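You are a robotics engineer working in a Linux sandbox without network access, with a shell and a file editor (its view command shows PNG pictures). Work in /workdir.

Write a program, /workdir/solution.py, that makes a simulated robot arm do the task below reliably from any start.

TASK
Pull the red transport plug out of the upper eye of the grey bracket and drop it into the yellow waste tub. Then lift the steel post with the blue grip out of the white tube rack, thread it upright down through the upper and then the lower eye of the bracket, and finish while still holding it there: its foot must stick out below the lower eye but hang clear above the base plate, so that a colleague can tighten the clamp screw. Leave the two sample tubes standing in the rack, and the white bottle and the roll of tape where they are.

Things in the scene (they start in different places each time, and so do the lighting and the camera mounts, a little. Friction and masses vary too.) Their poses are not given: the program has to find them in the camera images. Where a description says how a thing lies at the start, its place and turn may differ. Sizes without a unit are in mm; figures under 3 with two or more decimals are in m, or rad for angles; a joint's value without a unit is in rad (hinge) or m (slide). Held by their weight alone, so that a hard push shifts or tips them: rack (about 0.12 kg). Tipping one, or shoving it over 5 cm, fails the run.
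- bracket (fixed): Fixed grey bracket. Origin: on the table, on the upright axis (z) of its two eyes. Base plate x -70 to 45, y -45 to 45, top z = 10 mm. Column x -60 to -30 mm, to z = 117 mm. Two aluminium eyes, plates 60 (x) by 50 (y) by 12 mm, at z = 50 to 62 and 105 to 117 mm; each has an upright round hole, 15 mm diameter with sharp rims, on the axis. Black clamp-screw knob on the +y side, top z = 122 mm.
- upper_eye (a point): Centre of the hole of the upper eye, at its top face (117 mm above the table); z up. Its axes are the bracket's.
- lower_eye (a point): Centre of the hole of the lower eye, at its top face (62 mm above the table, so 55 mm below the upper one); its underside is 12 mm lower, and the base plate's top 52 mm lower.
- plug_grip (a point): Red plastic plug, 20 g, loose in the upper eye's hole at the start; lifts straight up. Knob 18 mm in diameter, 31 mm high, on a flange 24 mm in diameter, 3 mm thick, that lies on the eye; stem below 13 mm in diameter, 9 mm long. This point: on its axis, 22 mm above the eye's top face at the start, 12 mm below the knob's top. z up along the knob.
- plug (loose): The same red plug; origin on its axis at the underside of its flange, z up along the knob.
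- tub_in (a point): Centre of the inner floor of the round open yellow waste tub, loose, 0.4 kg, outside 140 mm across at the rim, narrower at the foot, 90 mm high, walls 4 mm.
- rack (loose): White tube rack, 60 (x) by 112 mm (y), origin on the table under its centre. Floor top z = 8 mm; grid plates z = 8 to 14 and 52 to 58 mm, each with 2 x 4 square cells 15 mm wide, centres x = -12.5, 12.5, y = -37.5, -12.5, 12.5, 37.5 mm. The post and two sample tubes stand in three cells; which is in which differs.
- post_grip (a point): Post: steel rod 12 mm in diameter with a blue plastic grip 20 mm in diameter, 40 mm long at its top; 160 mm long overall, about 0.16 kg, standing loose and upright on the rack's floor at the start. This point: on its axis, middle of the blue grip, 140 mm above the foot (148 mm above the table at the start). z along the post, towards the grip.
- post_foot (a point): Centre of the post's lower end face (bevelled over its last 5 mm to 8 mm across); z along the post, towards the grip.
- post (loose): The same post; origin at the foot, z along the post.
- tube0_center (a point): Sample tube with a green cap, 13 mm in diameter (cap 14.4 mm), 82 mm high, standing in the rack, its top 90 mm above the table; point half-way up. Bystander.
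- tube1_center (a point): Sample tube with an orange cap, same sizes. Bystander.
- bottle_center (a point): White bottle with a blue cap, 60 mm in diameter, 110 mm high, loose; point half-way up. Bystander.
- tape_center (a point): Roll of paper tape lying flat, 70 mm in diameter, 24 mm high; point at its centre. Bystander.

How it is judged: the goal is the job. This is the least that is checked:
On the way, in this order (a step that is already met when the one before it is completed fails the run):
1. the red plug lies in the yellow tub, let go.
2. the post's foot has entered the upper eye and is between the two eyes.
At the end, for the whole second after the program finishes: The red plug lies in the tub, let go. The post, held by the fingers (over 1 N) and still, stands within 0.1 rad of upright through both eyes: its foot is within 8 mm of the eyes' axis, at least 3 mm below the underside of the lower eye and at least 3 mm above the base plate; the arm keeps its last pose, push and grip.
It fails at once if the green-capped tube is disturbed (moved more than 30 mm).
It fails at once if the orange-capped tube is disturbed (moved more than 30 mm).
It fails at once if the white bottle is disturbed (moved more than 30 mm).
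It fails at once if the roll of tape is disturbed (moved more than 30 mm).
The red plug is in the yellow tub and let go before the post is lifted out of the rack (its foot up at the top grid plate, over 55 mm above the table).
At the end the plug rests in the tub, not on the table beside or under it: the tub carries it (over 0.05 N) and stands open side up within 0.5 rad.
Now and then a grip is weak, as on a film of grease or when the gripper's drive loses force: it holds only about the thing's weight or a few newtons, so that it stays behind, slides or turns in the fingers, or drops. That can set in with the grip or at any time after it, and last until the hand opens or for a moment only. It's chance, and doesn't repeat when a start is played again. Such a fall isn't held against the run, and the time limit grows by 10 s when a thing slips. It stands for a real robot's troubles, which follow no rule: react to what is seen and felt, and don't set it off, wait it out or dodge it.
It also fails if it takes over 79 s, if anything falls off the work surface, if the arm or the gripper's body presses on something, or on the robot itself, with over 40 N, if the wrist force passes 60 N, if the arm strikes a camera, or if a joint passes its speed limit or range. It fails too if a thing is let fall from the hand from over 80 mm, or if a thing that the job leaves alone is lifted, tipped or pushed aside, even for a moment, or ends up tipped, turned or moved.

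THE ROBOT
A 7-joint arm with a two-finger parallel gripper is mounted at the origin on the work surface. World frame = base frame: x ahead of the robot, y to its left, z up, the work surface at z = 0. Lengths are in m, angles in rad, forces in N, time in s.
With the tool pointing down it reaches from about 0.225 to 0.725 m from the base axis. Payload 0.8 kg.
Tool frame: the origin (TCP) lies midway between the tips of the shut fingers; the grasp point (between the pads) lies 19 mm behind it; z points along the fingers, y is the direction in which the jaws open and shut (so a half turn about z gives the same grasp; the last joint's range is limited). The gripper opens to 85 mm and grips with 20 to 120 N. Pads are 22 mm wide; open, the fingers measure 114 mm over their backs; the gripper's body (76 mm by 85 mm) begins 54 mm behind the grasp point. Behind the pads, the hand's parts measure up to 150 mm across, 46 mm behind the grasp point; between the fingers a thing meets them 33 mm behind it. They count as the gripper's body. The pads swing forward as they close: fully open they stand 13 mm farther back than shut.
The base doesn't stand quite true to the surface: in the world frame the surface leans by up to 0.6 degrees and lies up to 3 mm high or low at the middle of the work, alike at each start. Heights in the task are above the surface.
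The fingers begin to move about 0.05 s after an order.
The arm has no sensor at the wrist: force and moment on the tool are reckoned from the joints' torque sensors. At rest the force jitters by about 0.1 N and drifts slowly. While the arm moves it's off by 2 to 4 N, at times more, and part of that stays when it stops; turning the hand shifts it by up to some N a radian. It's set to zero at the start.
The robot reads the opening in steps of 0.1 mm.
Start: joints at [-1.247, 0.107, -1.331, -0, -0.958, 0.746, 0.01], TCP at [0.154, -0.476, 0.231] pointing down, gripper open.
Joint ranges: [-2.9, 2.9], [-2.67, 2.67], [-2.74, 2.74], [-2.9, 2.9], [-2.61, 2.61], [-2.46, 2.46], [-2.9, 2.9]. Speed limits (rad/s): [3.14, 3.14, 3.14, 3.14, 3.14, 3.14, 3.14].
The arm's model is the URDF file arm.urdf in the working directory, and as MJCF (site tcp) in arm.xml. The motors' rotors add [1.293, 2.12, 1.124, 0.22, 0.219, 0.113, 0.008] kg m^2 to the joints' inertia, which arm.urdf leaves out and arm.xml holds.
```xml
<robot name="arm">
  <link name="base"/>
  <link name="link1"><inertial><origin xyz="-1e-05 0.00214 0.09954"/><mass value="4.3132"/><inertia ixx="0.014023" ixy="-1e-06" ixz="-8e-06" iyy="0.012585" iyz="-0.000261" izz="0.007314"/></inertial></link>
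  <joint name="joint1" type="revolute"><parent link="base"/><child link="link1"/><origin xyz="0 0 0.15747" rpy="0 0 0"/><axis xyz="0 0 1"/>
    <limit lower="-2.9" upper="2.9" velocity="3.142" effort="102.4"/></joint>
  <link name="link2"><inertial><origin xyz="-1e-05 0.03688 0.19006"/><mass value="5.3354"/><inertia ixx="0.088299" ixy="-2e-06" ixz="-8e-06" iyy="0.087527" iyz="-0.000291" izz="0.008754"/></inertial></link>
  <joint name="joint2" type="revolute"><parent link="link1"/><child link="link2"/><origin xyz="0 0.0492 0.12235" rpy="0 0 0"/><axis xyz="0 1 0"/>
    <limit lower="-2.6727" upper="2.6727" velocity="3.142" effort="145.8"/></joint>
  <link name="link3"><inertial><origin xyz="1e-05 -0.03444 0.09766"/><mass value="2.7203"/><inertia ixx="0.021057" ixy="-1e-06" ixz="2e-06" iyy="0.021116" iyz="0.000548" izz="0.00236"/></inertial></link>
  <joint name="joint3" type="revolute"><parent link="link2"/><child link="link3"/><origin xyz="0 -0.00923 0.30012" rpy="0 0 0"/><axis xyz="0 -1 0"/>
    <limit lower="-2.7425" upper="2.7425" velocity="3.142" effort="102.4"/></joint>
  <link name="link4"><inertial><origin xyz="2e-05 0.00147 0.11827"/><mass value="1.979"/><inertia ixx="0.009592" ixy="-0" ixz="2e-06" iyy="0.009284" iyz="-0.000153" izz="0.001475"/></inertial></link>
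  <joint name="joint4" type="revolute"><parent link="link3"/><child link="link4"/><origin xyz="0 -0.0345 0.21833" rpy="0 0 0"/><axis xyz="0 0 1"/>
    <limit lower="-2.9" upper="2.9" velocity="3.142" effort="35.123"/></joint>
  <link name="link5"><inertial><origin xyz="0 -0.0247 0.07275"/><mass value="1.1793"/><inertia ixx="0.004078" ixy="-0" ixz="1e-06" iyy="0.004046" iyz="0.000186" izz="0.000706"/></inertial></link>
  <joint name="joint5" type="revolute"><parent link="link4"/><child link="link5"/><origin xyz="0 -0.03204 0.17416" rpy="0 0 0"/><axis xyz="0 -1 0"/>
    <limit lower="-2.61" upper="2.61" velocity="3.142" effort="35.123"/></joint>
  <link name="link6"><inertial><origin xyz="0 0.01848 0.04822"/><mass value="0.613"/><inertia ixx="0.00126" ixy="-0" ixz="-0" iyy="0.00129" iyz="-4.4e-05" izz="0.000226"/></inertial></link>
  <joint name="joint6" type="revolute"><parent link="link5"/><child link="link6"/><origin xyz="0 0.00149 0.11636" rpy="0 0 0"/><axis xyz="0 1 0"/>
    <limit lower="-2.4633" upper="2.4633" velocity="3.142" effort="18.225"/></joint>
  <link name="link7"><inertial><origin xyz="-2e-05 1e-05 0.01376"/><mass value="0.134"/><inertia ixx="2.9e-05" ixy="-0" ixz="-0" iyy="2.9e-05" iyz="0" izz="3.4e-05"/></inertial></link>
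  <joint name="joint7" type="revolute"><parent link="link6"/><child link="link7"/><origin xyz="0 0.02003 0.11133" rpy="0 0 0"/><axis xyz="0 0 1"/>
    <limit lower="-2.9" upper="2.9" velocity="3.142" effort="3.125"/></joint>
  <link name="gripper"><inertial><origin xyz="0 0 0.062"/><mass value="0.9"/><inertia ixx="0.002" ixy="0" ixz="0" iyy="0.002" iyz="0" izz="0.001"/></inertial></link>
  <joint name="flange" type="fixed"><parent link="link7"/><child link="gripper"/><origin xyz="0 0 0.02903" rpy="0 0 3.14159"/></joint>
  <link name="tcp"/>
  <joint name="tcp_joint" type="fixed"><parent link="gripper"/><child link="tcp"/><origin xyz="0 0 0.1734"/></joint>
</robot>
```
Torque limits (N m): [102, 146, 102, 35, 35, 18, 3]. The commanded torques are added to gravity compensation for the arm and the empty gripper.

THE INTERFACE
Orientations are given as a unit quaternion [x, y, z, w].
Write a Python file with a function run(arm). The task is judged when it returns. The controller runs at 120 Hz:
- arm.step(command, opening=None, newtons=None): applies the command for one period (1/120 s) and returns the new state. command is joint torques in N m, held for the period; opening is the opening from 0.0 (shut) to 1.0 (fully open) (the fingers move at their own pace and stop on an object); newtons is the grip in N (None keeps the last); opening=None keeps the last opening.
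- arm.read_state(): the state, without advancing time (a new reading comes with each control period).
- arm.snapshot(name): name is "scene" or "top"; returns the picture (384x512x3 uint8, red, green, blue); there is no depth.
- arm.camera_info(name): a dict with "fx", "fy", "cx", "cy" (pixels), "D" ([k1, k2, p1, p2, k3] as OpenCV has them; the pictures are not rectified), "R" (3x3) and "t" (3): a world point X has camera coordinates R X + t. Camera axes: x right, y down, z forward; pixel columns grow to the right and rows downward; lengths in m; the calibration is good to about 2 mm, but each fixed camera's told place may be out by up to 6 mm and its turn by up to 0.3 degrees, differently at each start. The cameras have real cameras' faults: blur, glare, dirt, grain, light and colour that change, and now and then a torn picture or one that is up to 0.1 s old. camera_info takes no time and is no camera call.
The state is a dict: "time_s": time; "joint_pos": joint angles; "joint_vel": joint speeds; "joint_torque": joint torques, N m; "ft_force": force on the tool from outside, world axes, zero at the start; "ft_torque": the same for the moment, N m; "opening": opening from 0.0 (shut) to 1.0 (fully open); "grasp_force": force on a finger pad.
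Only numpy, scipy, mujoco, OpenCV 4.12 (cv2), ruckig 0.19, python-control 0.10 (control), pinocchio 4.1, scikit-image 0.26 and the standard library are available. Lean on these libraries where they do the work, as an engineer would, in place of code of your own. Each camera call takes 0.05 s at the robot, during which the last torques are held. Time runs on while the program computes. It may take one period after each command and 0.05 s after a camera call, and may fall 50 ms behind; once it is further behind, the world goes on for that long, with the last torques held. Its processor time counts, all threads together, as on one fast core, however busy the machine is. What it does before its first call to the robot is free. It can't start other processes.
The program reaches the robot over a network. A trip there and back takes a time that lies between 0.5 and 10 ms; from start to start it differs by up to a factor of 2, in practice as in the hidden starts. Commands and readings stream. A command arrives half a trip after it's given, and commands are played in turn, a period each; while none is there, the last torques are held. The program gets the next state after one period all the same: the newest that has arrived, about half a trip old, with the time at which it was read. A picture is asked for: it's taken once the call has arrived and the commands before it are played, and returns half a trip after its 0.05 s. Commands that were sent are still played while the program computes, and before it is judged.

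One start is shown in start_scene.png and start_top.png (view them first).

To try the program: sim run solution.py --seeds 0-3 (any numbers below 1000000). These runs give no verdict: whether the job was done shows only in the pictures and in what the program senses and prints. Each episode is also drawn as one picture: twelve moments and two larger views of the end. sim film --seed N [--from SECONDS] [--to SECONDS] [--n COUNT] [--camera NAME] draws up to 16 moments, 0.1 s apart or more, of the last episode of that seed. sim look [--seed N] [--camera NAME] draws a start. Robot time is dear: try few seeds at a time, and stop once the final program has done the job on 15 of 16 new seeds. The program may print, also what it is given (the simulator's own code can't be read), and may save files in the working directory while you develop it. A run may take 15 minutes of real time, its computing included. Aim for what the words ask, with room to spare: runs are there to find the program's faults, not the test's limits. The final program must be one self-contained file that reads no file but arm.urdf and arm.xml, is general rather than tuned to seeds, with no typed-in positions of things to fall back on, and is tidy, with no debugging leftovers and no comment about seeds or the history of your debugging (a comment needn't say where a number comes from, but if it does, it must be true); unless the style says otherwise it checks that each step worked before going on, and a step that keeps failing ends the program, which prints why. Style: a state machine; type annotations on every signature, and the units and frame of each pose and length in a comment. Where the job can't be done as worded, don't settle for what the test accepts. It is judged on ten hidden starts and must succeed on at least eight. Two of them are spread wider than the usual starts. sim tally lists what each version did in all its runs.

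View /workdir/start_scene.png

View /workdir/start_top.png

```bash
cd /workdir; ls -la; cat arm.xml; sim --help; nproc; python -V
```

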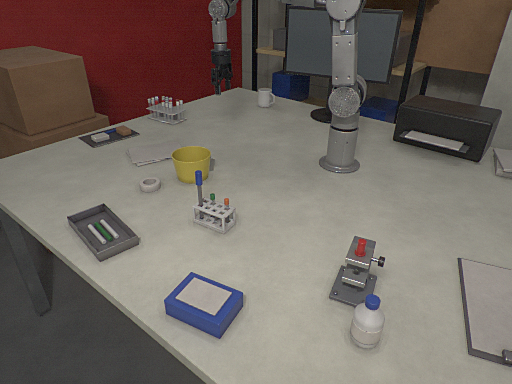

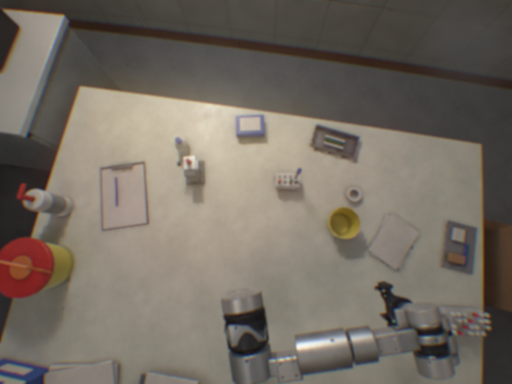

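```text
total 520
drwxr-xr-x  3 agent agent   4096 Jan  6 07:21 .
drwxr-xr-x 23 root  root    4096 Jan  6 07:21 ..
-rw-r--r--  1 agent agent   3471 Jan  1  1970 arm.urdf
-rw-r--r--  1 agent agent   2409 Jan  1  1970 arm.xml
drwxr-xr-x  2 agent agent   4096 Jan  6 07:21 pics
-rw-r--r--  1 agent agent 308843 Jan  1  1970 start_scene.png
-rw-r--r--  1 agent agent 198515 Jan  1  1970 start_top.png
<mujoco model="arm">
  <compiler angle="radian" eulerseq="XYZ"/>
  <worldbody>
    <body name="link1" pos="0 0 0.15747" euler="0 0 0">
      <joint name="joint1" axis="0 0 1" range="-2.9 2.9" armature="1.29"/>
      <inertial pos="-1e-05 0.00214 0.09954" mass="4.3132" fullinertia="0.014023 0.012585 0.007314 -1e-06 -8e-06 -0.000261"/>
      <body name="link2" pos="0 0.0492 0.12235" euler="0 0 0">
        <joint name="joint2" axis="0 1 0" range="-2.6727 2.6727" armature="2.12"/>
        <inertial pos="-1e-05 0.03688 0.19006" mass="5.3354" fullinertia="0.088299 0.087527 0.008754 -2e-06 -8e-06 -0.000291"/>
        <body name="link3" pos="0 -0.00923 0.30012" euler="0 0 0">
          <joint name="joint3" axis="0 -1 0" range="-2.7425 2.7425" armature="1.12"/>
          <inertial pos="1e-05 -0.03444 0.09766" mass="2.7203" fullinertia="0.021057 0.021116 0.00236 -1e-06 2e-06 0.000548"/>
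          <body name="link4" pos="0 -0.0345 0.21833" euler="0 0 0">
            <joint name="joint4" axis="0 0 1" range="-2.9 2.9" armature="0.22"/>
            <inertial pos="2e-05 0.00147 0.11827" mass="1.979" fullinertia="0.009592 0.009284 0.001475 -0 2e-06 -0.000153"/>
            <body name="link5" pos="0 -0.03204 0.17416" euler="0 0 0">
              <joint name="joint5" axis="0 -1 0" range="-2.61 2.61" armature="0.219"/>
              <inertial pos="0 -0.0247 0.07275" mass="1.1793" fullinertia="0.004078 0.004046 0.000706 -0 1e-06 0.000186"/>
              <body name="link6" pos="0 0.00149 0.11636" euler="0 0 0">
                <joint name="joint6" axis="0 1 0" range="-2.4633 2.4633" armature="0.113"/>
                <inertial pos="0 0.01848 0.04822" mass="0.613" fullinertia="0.00126 0.00129 0.000226 -0 -0 -4.4e-05"/>
                <body name="link7" pos="0 0.02003 0.11133" euler="0 0 0">
                  <joint name="joint7" axis="0 0 1" range="-2.9 2.9" armature="0.00792"/>
                  <inertial pos="-2e-05 1e-05 0.01376" mass="0.134" fullinertia="2.9e-05 2.9e-05 3.4e-05 -0 -0 0"/>
                  <body name="gripper" pos="0 0 0.02903" euler="0 0 3.14159">
                    <inertial pos="0 0 0.062" mass="0.9" diaginertia="0.002 0.002 0.001"/>
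                    <site name="tcp" pos="0 0 0.1734"/>
                  </body>
                </body>
              </body>
            </body>
          </body>
        </body>
      </body>
    </body>
  </worldbody>
</mujoco>usage: sim [-h] {run,look,film,tally} ...

positional arguments:
  {run,look,film,tally}

options:
  -h, --help            show this help message and exit
4
Python 3.13.15
```

```bash
cd /workdir; sim run --help; sim look --help; sim film --help; sim tally --help; ls pics; for s in 0 1 2 3; do sim look --seed $s; done; ls pics
```

```text
usage: sim run [-h] [--seeds SEEDS] [--film] program

positional arguments:
  program

options:
  -h, --help     show this help message and exit
  --seeds SEEDS
  --film
usage: sim look [-h] [--seed SEED] [--camera CAMERA]

options:
  -h, --help       show this help message and exit
  --seed SEED
  --camera CAMERA
usage: sim film [-h] [--seed SEED] [--from START] [--to STOP] [--n N]
                [--camera CAMERA]

options:
  -h, --help       show this help message and exit
  --seed SEED
  --from START
  --to STOP
  --n N
  --camera CAMERA
usage: sim tally [-h] [program]

positional arguments:
  program

options:
  -h, --help  show this help message and exit
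picture: /workdir/pics/look_1.png
picture: /workdir/pics/look_2.png
picture: /workdir/pics/look_3.png
picture: /workdir/pics/look_4.png
look_1.png
look_2.png
look_3.png
look_4.png
```

View /workdir/pics/look_1.png

View /workdir/pics/look_2.png

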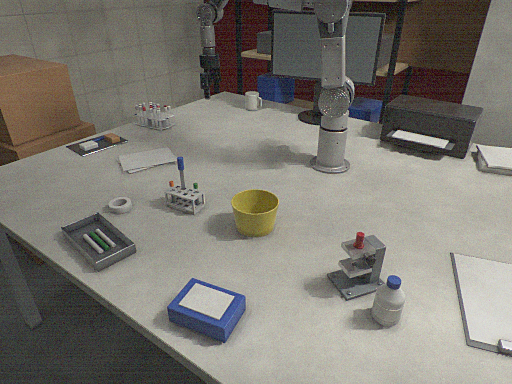

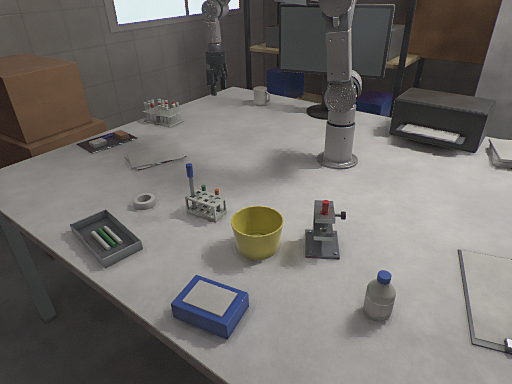

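```bash
cd /workdir; mkdir -p dev/looks; for s in $(seq 0 23); do for c in scene top; do p=$(sim look --seed $s --camera $c | sed 's/picture: //'); mv $p dev/looks/${c}_$s.png; done; done
python - <<'E'
import cv2,numpy as np
for c in ['scene','top']:
  for k in range(2):
    ims=[cv2.imread(f'dev/looks/{c}_{s}.png') for s in range(12*k,12*k+12)]
    print(ims[0].shape)
    cv2.imwrite(f'dev/sheet_{c}{k}.png',np.vstack([np.hstack(ims[4*r:4*r+4]) for r in range(3)]))
E
```

```text
(384, 512, 3)
(384, 512, 3)
(384, 512, 3)
(384, 512, 3)
```

View /workdir/dev/sheet_scene0.png

View /workdir/dev/sheet_top0.png

View /workdir/dev/sheet_scene1.png

View /workdir/dev/sheet_top1.png

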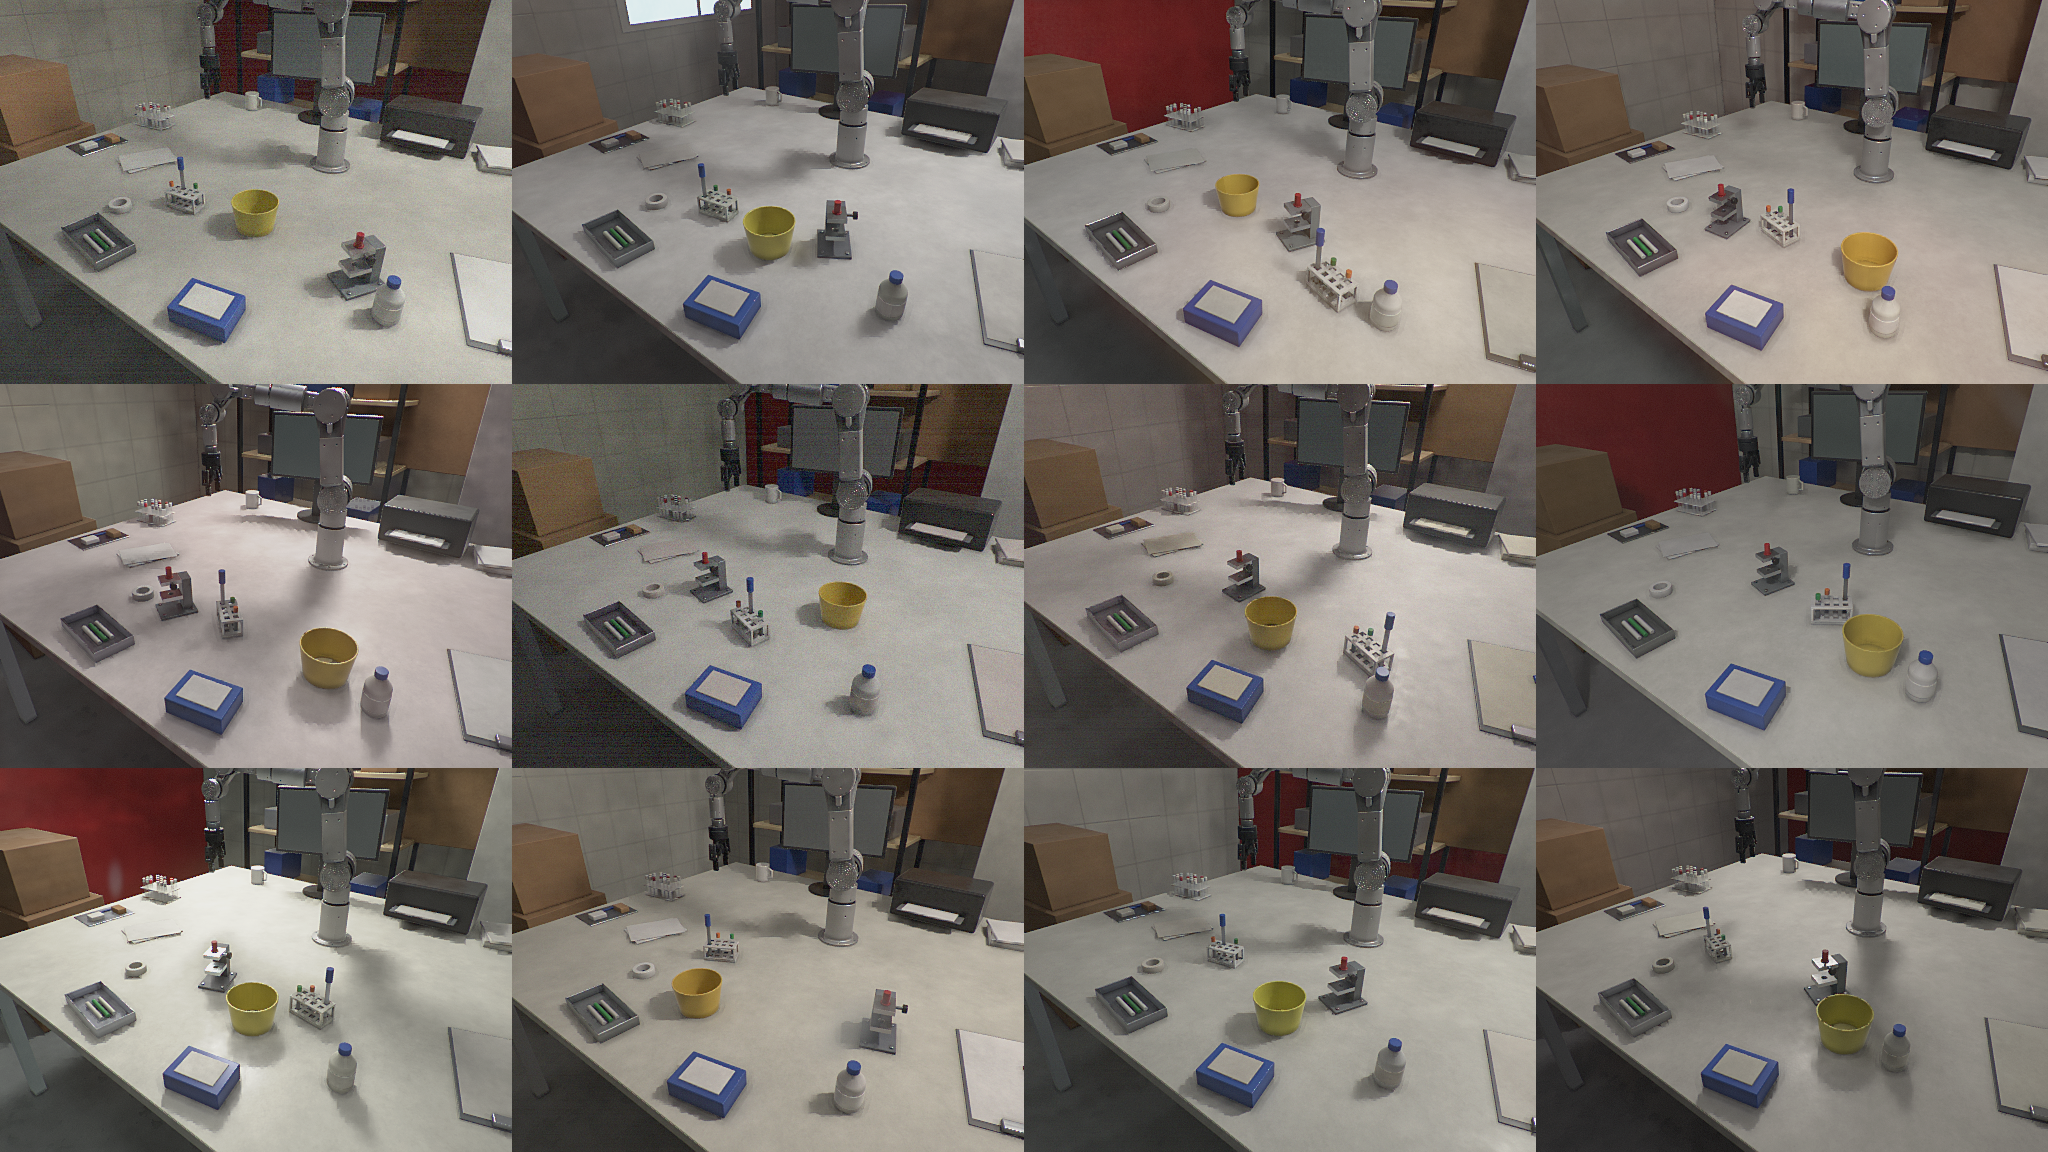

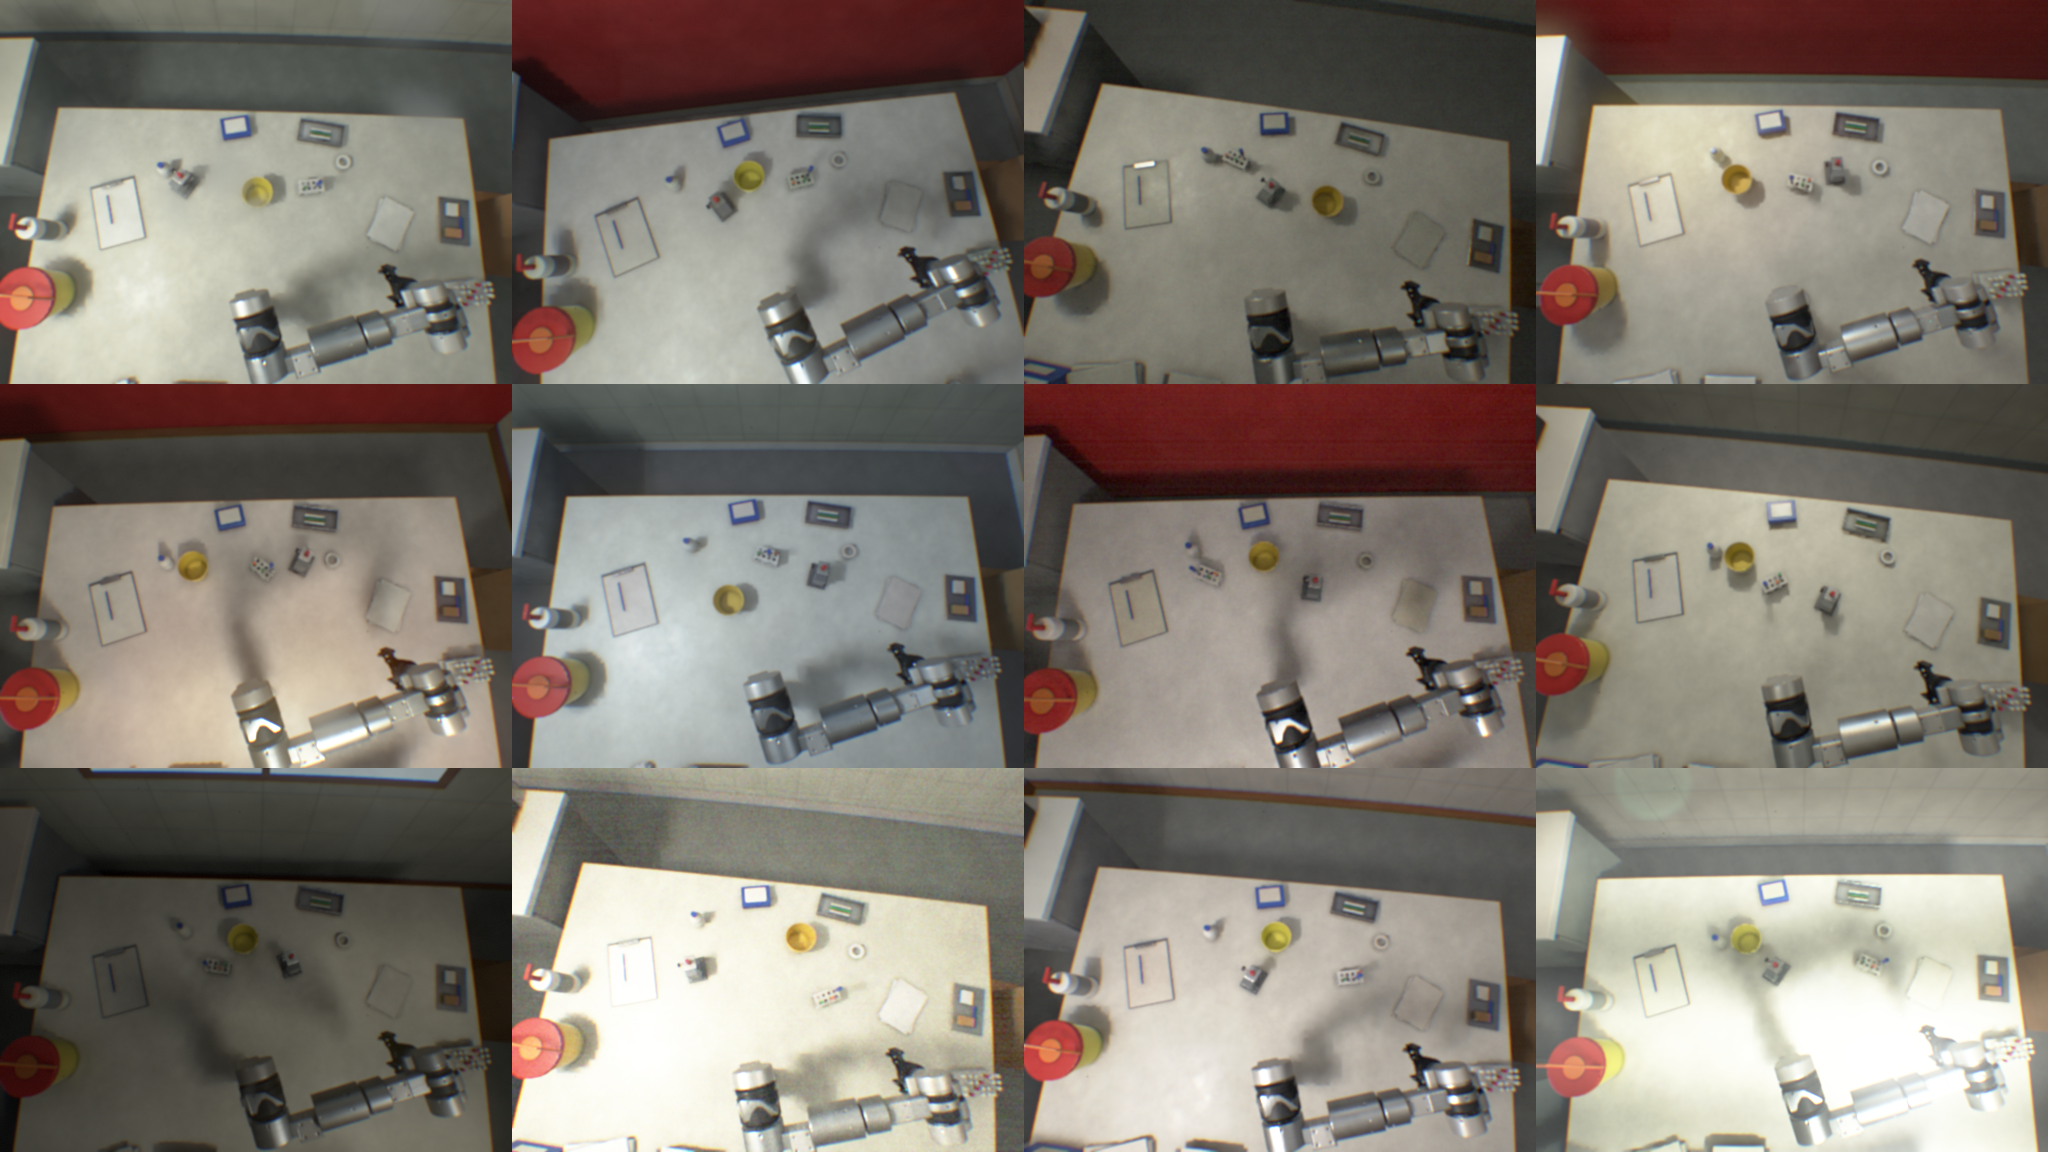

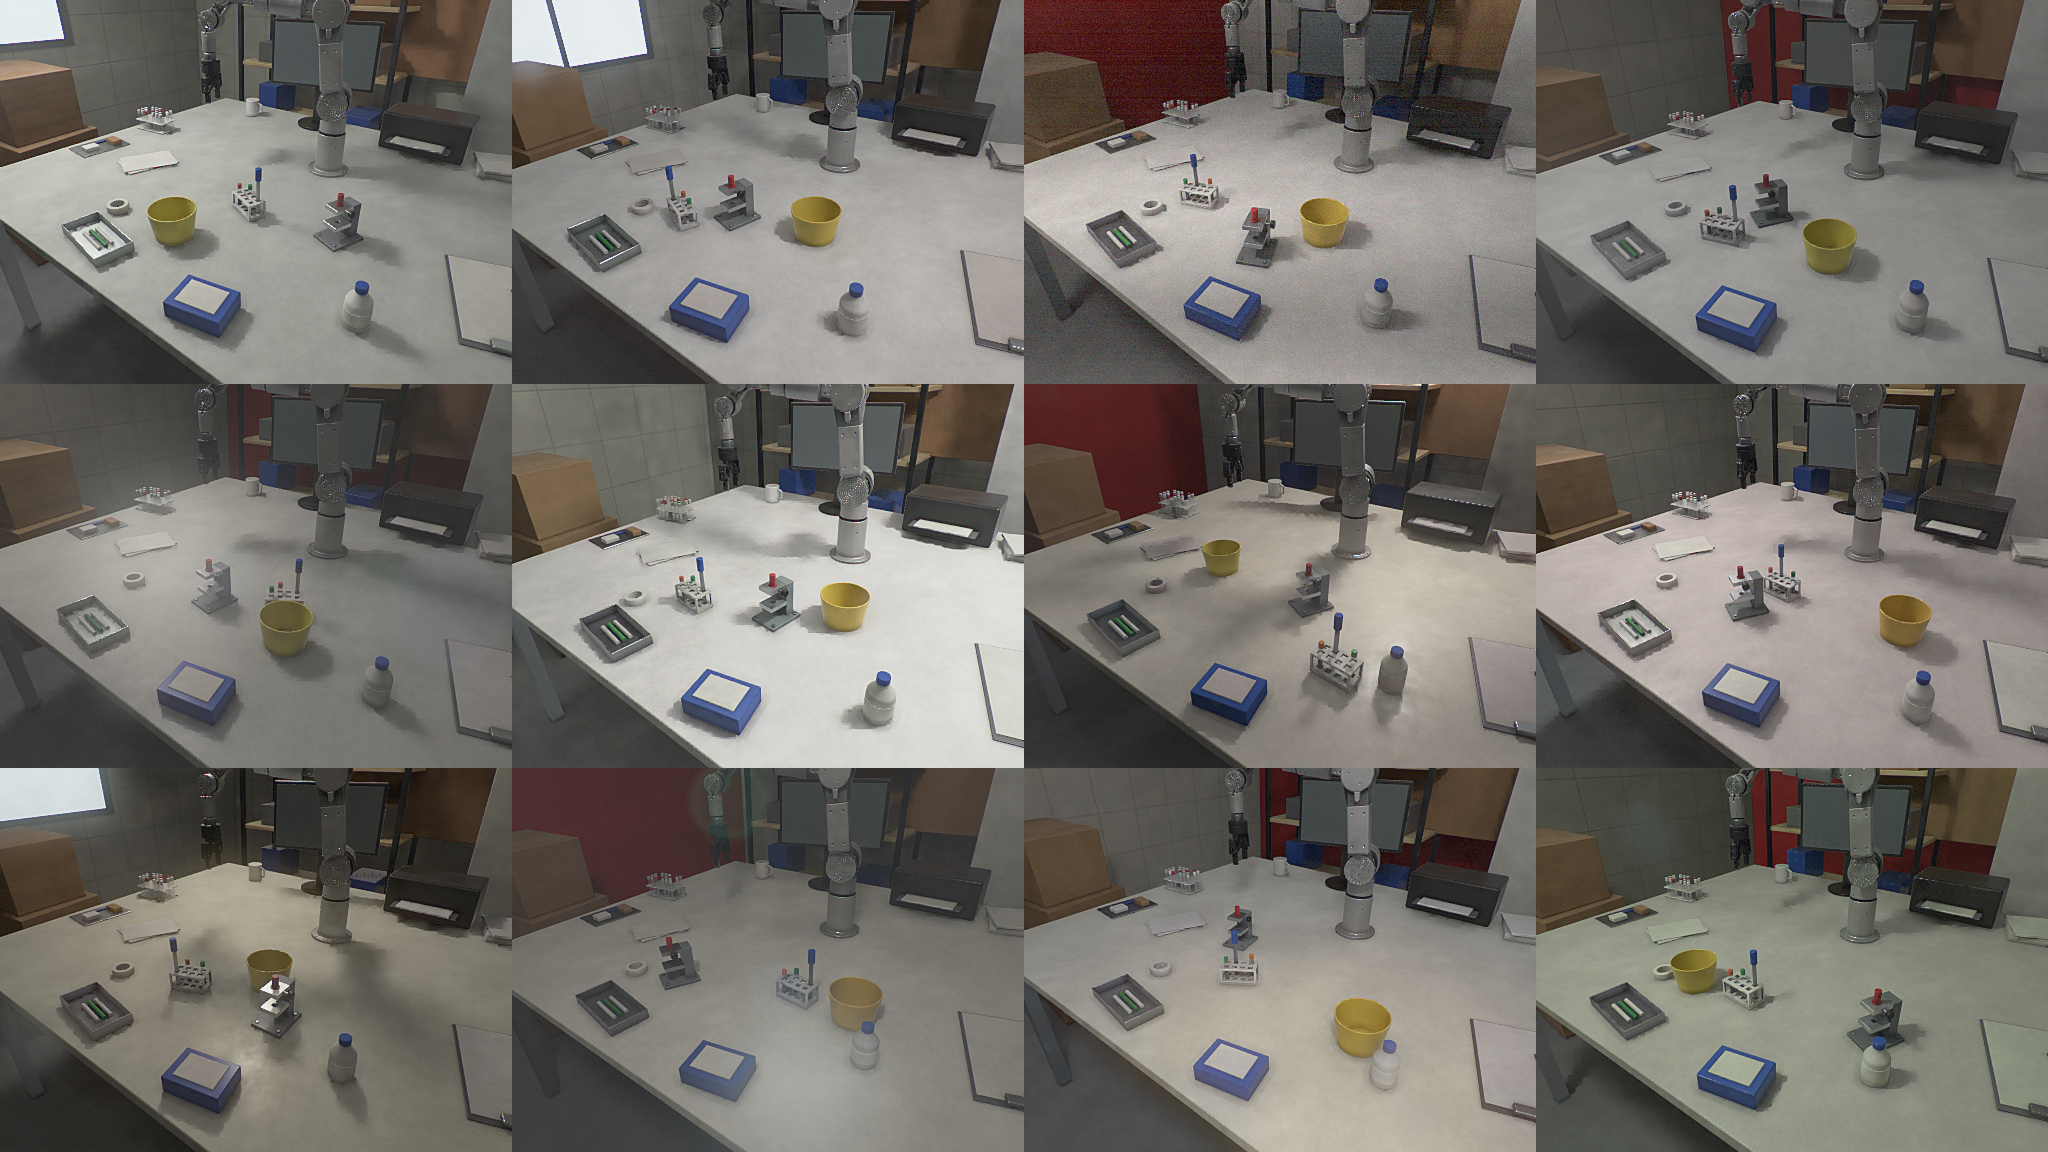

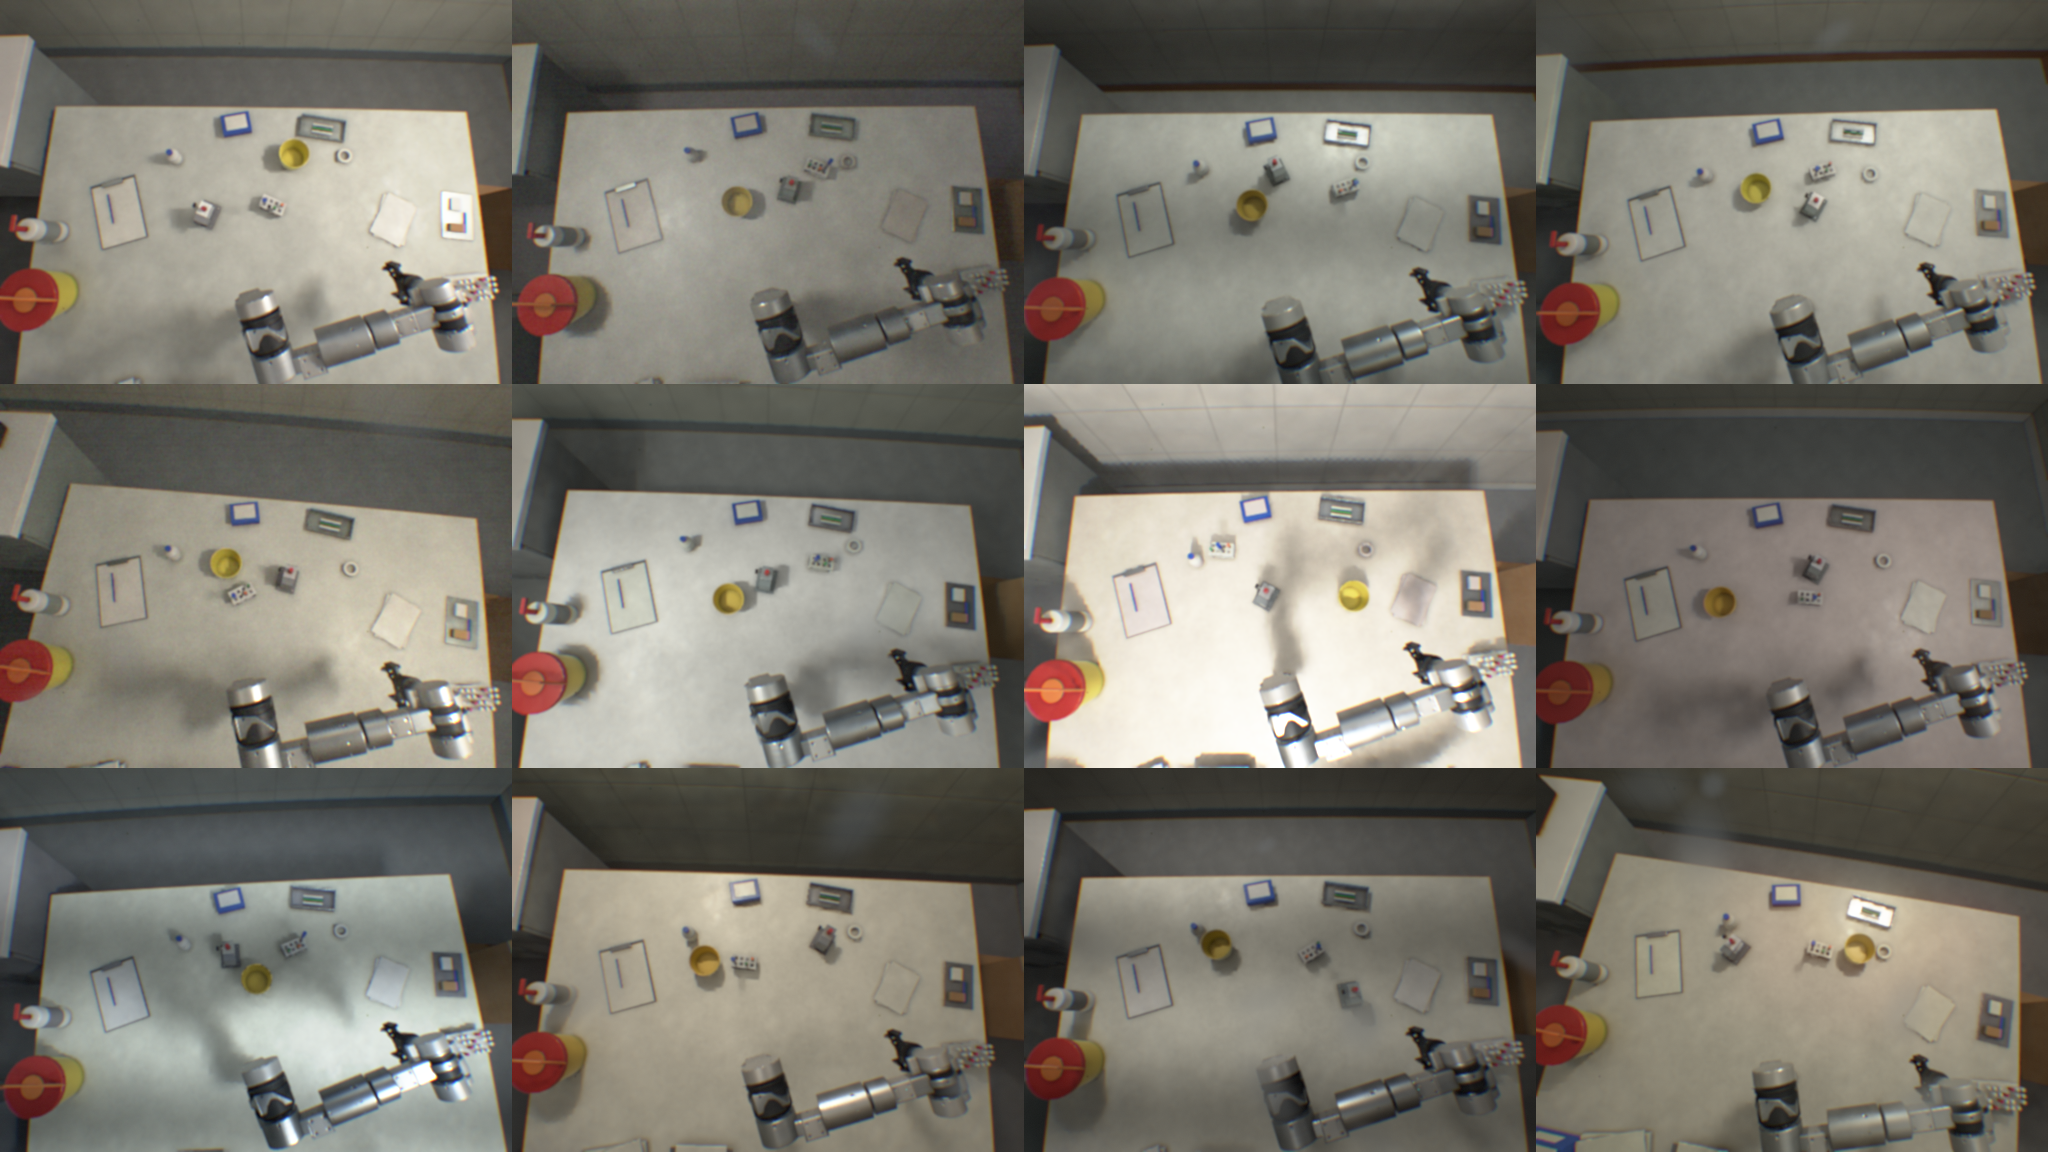

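```bash
cd /workdir; mkdir -p dev/data; cat > dev/grab.py <<'E'
import numpy as np, pickle, os, time
def run(arm):
    d={'info':{c:arm.camera_info(c) for c in('scene','top')},'scene':[],'top':[],'st':[arm.read_state()]}
    for i in range(4):
        for c in('scene','top'):
            d[c].append(arm.snapshot(c))
    d['st'].append(arm.step(np.zeros(7)))
    n=len(os.listdir('/workdir/dev/data'))
    pickle.dump(d,open(f'/workdir/dev/data/{n}.pkl','wb'))
    if n==0: print(d['info'],d['st'])
E
time sim run dev/grab.py --seeds 0; ls dev/data
```

```text
seed 0: ran (1.77 s)
  peaks (forces smoothed over 0.04 s; joint_speed as a share of its limit): {'wrist_N': 1.63, 'joint_speed': 0.03}
  printed:
    {'scene': {'fx': 368.5973333333333, 'fy': 368.70933333333335, 'cx': 257.532, 'cy': 191.94266666666667, 'D': array([0., 0., 0., 0., 0.]), 'R': array([[-0.58103265,  0.8138554 ,  0.00635929],
           [ 0.4029863 ,  0.2944734 , -0.86653763],
           [-0.70710897, -0.50092395, -0.49907124]]), 't': array([ 0.28663422, -0.10624589,  1.47686905])}, 'top': {'fx': 266.97142857142853, 'fy': 266.97142857142853, 'cx': 258.7, 'cy': 196.52857142857144, 'D': array([-0.0309,  0.    ,  0.    ,  0.    ,  0.    ]), 'R': array([[ 0.02314037, -0.99969272,  0.00888704],
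           [-0.98121457, -0.02441387, -0.19136857],
           [ 0.19152673, -0.00429175, -0.98147801]]), 't': array([-0.01681924,  0.50109945,  1.16707176])}} [{'time_s': 0.0, 'joint_pos': array([-1.24705208e+00,  1.16332410e-01, -1.34309887e+00,  1.32271020e-03,
           -9.61456033e-01,  7.46133313e-01,  1.01105424e-02]), 'joint_vel': array([-2.04282690e-03, -8.46634051e-04, -1.68357086e-03, -6.68990697e-05,
            9.58073355e-04,  3.12723420e-03,  3.08785884e-04]), 'joint_torque': array([ 1.72421306e-01, -2.56582383e+01,  2.19941544e+01, -7.67784744e-01,
            1.91421636e+00,  1.16007122e-01,  9.82008775e-03]), 'ft_force': array([0., 0., 0.]), 'ft_torque': array([-0.00369827, -0.00239218, -0.00556279]), 'grasp_force': 0.0, 'opening': 0.9993793911007026}, {'time_s': 0.4667, 'joint_pos': array([-1.24700792e+00,  1.16213879e-01, -1.34297661e+00,  1.32081200e-03,
           -9.61362431e-01,  7.46092517e-01,  1.01016943e-02]), 'joint_vel': array([-0.00045952,  0.00018304, -0.00049047,  0.00211328, -0.00073519,
            0.00103159, -0.00047634]), 'joint_torque': array([  1.32870287, -26.07650061,  21.79116326,   0.16532595,
             1.29094376,   0.47722787,  -0.0888743 ]), 'ft_force': array([-1.64215293, -1.98758049, -1.00750933]), 'ft_torque': array([-0.33702328,  0.33457602, -0.07565906]), 'grasp_force': 0.0, 'opening': 0.9993793911007026}]
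seed 0 drawn, picture: /workdir/pics/film_1_0.png
1 run
0.pkl

real	0m13.188s
user	0m0.079s
sys	0m0.017s
```

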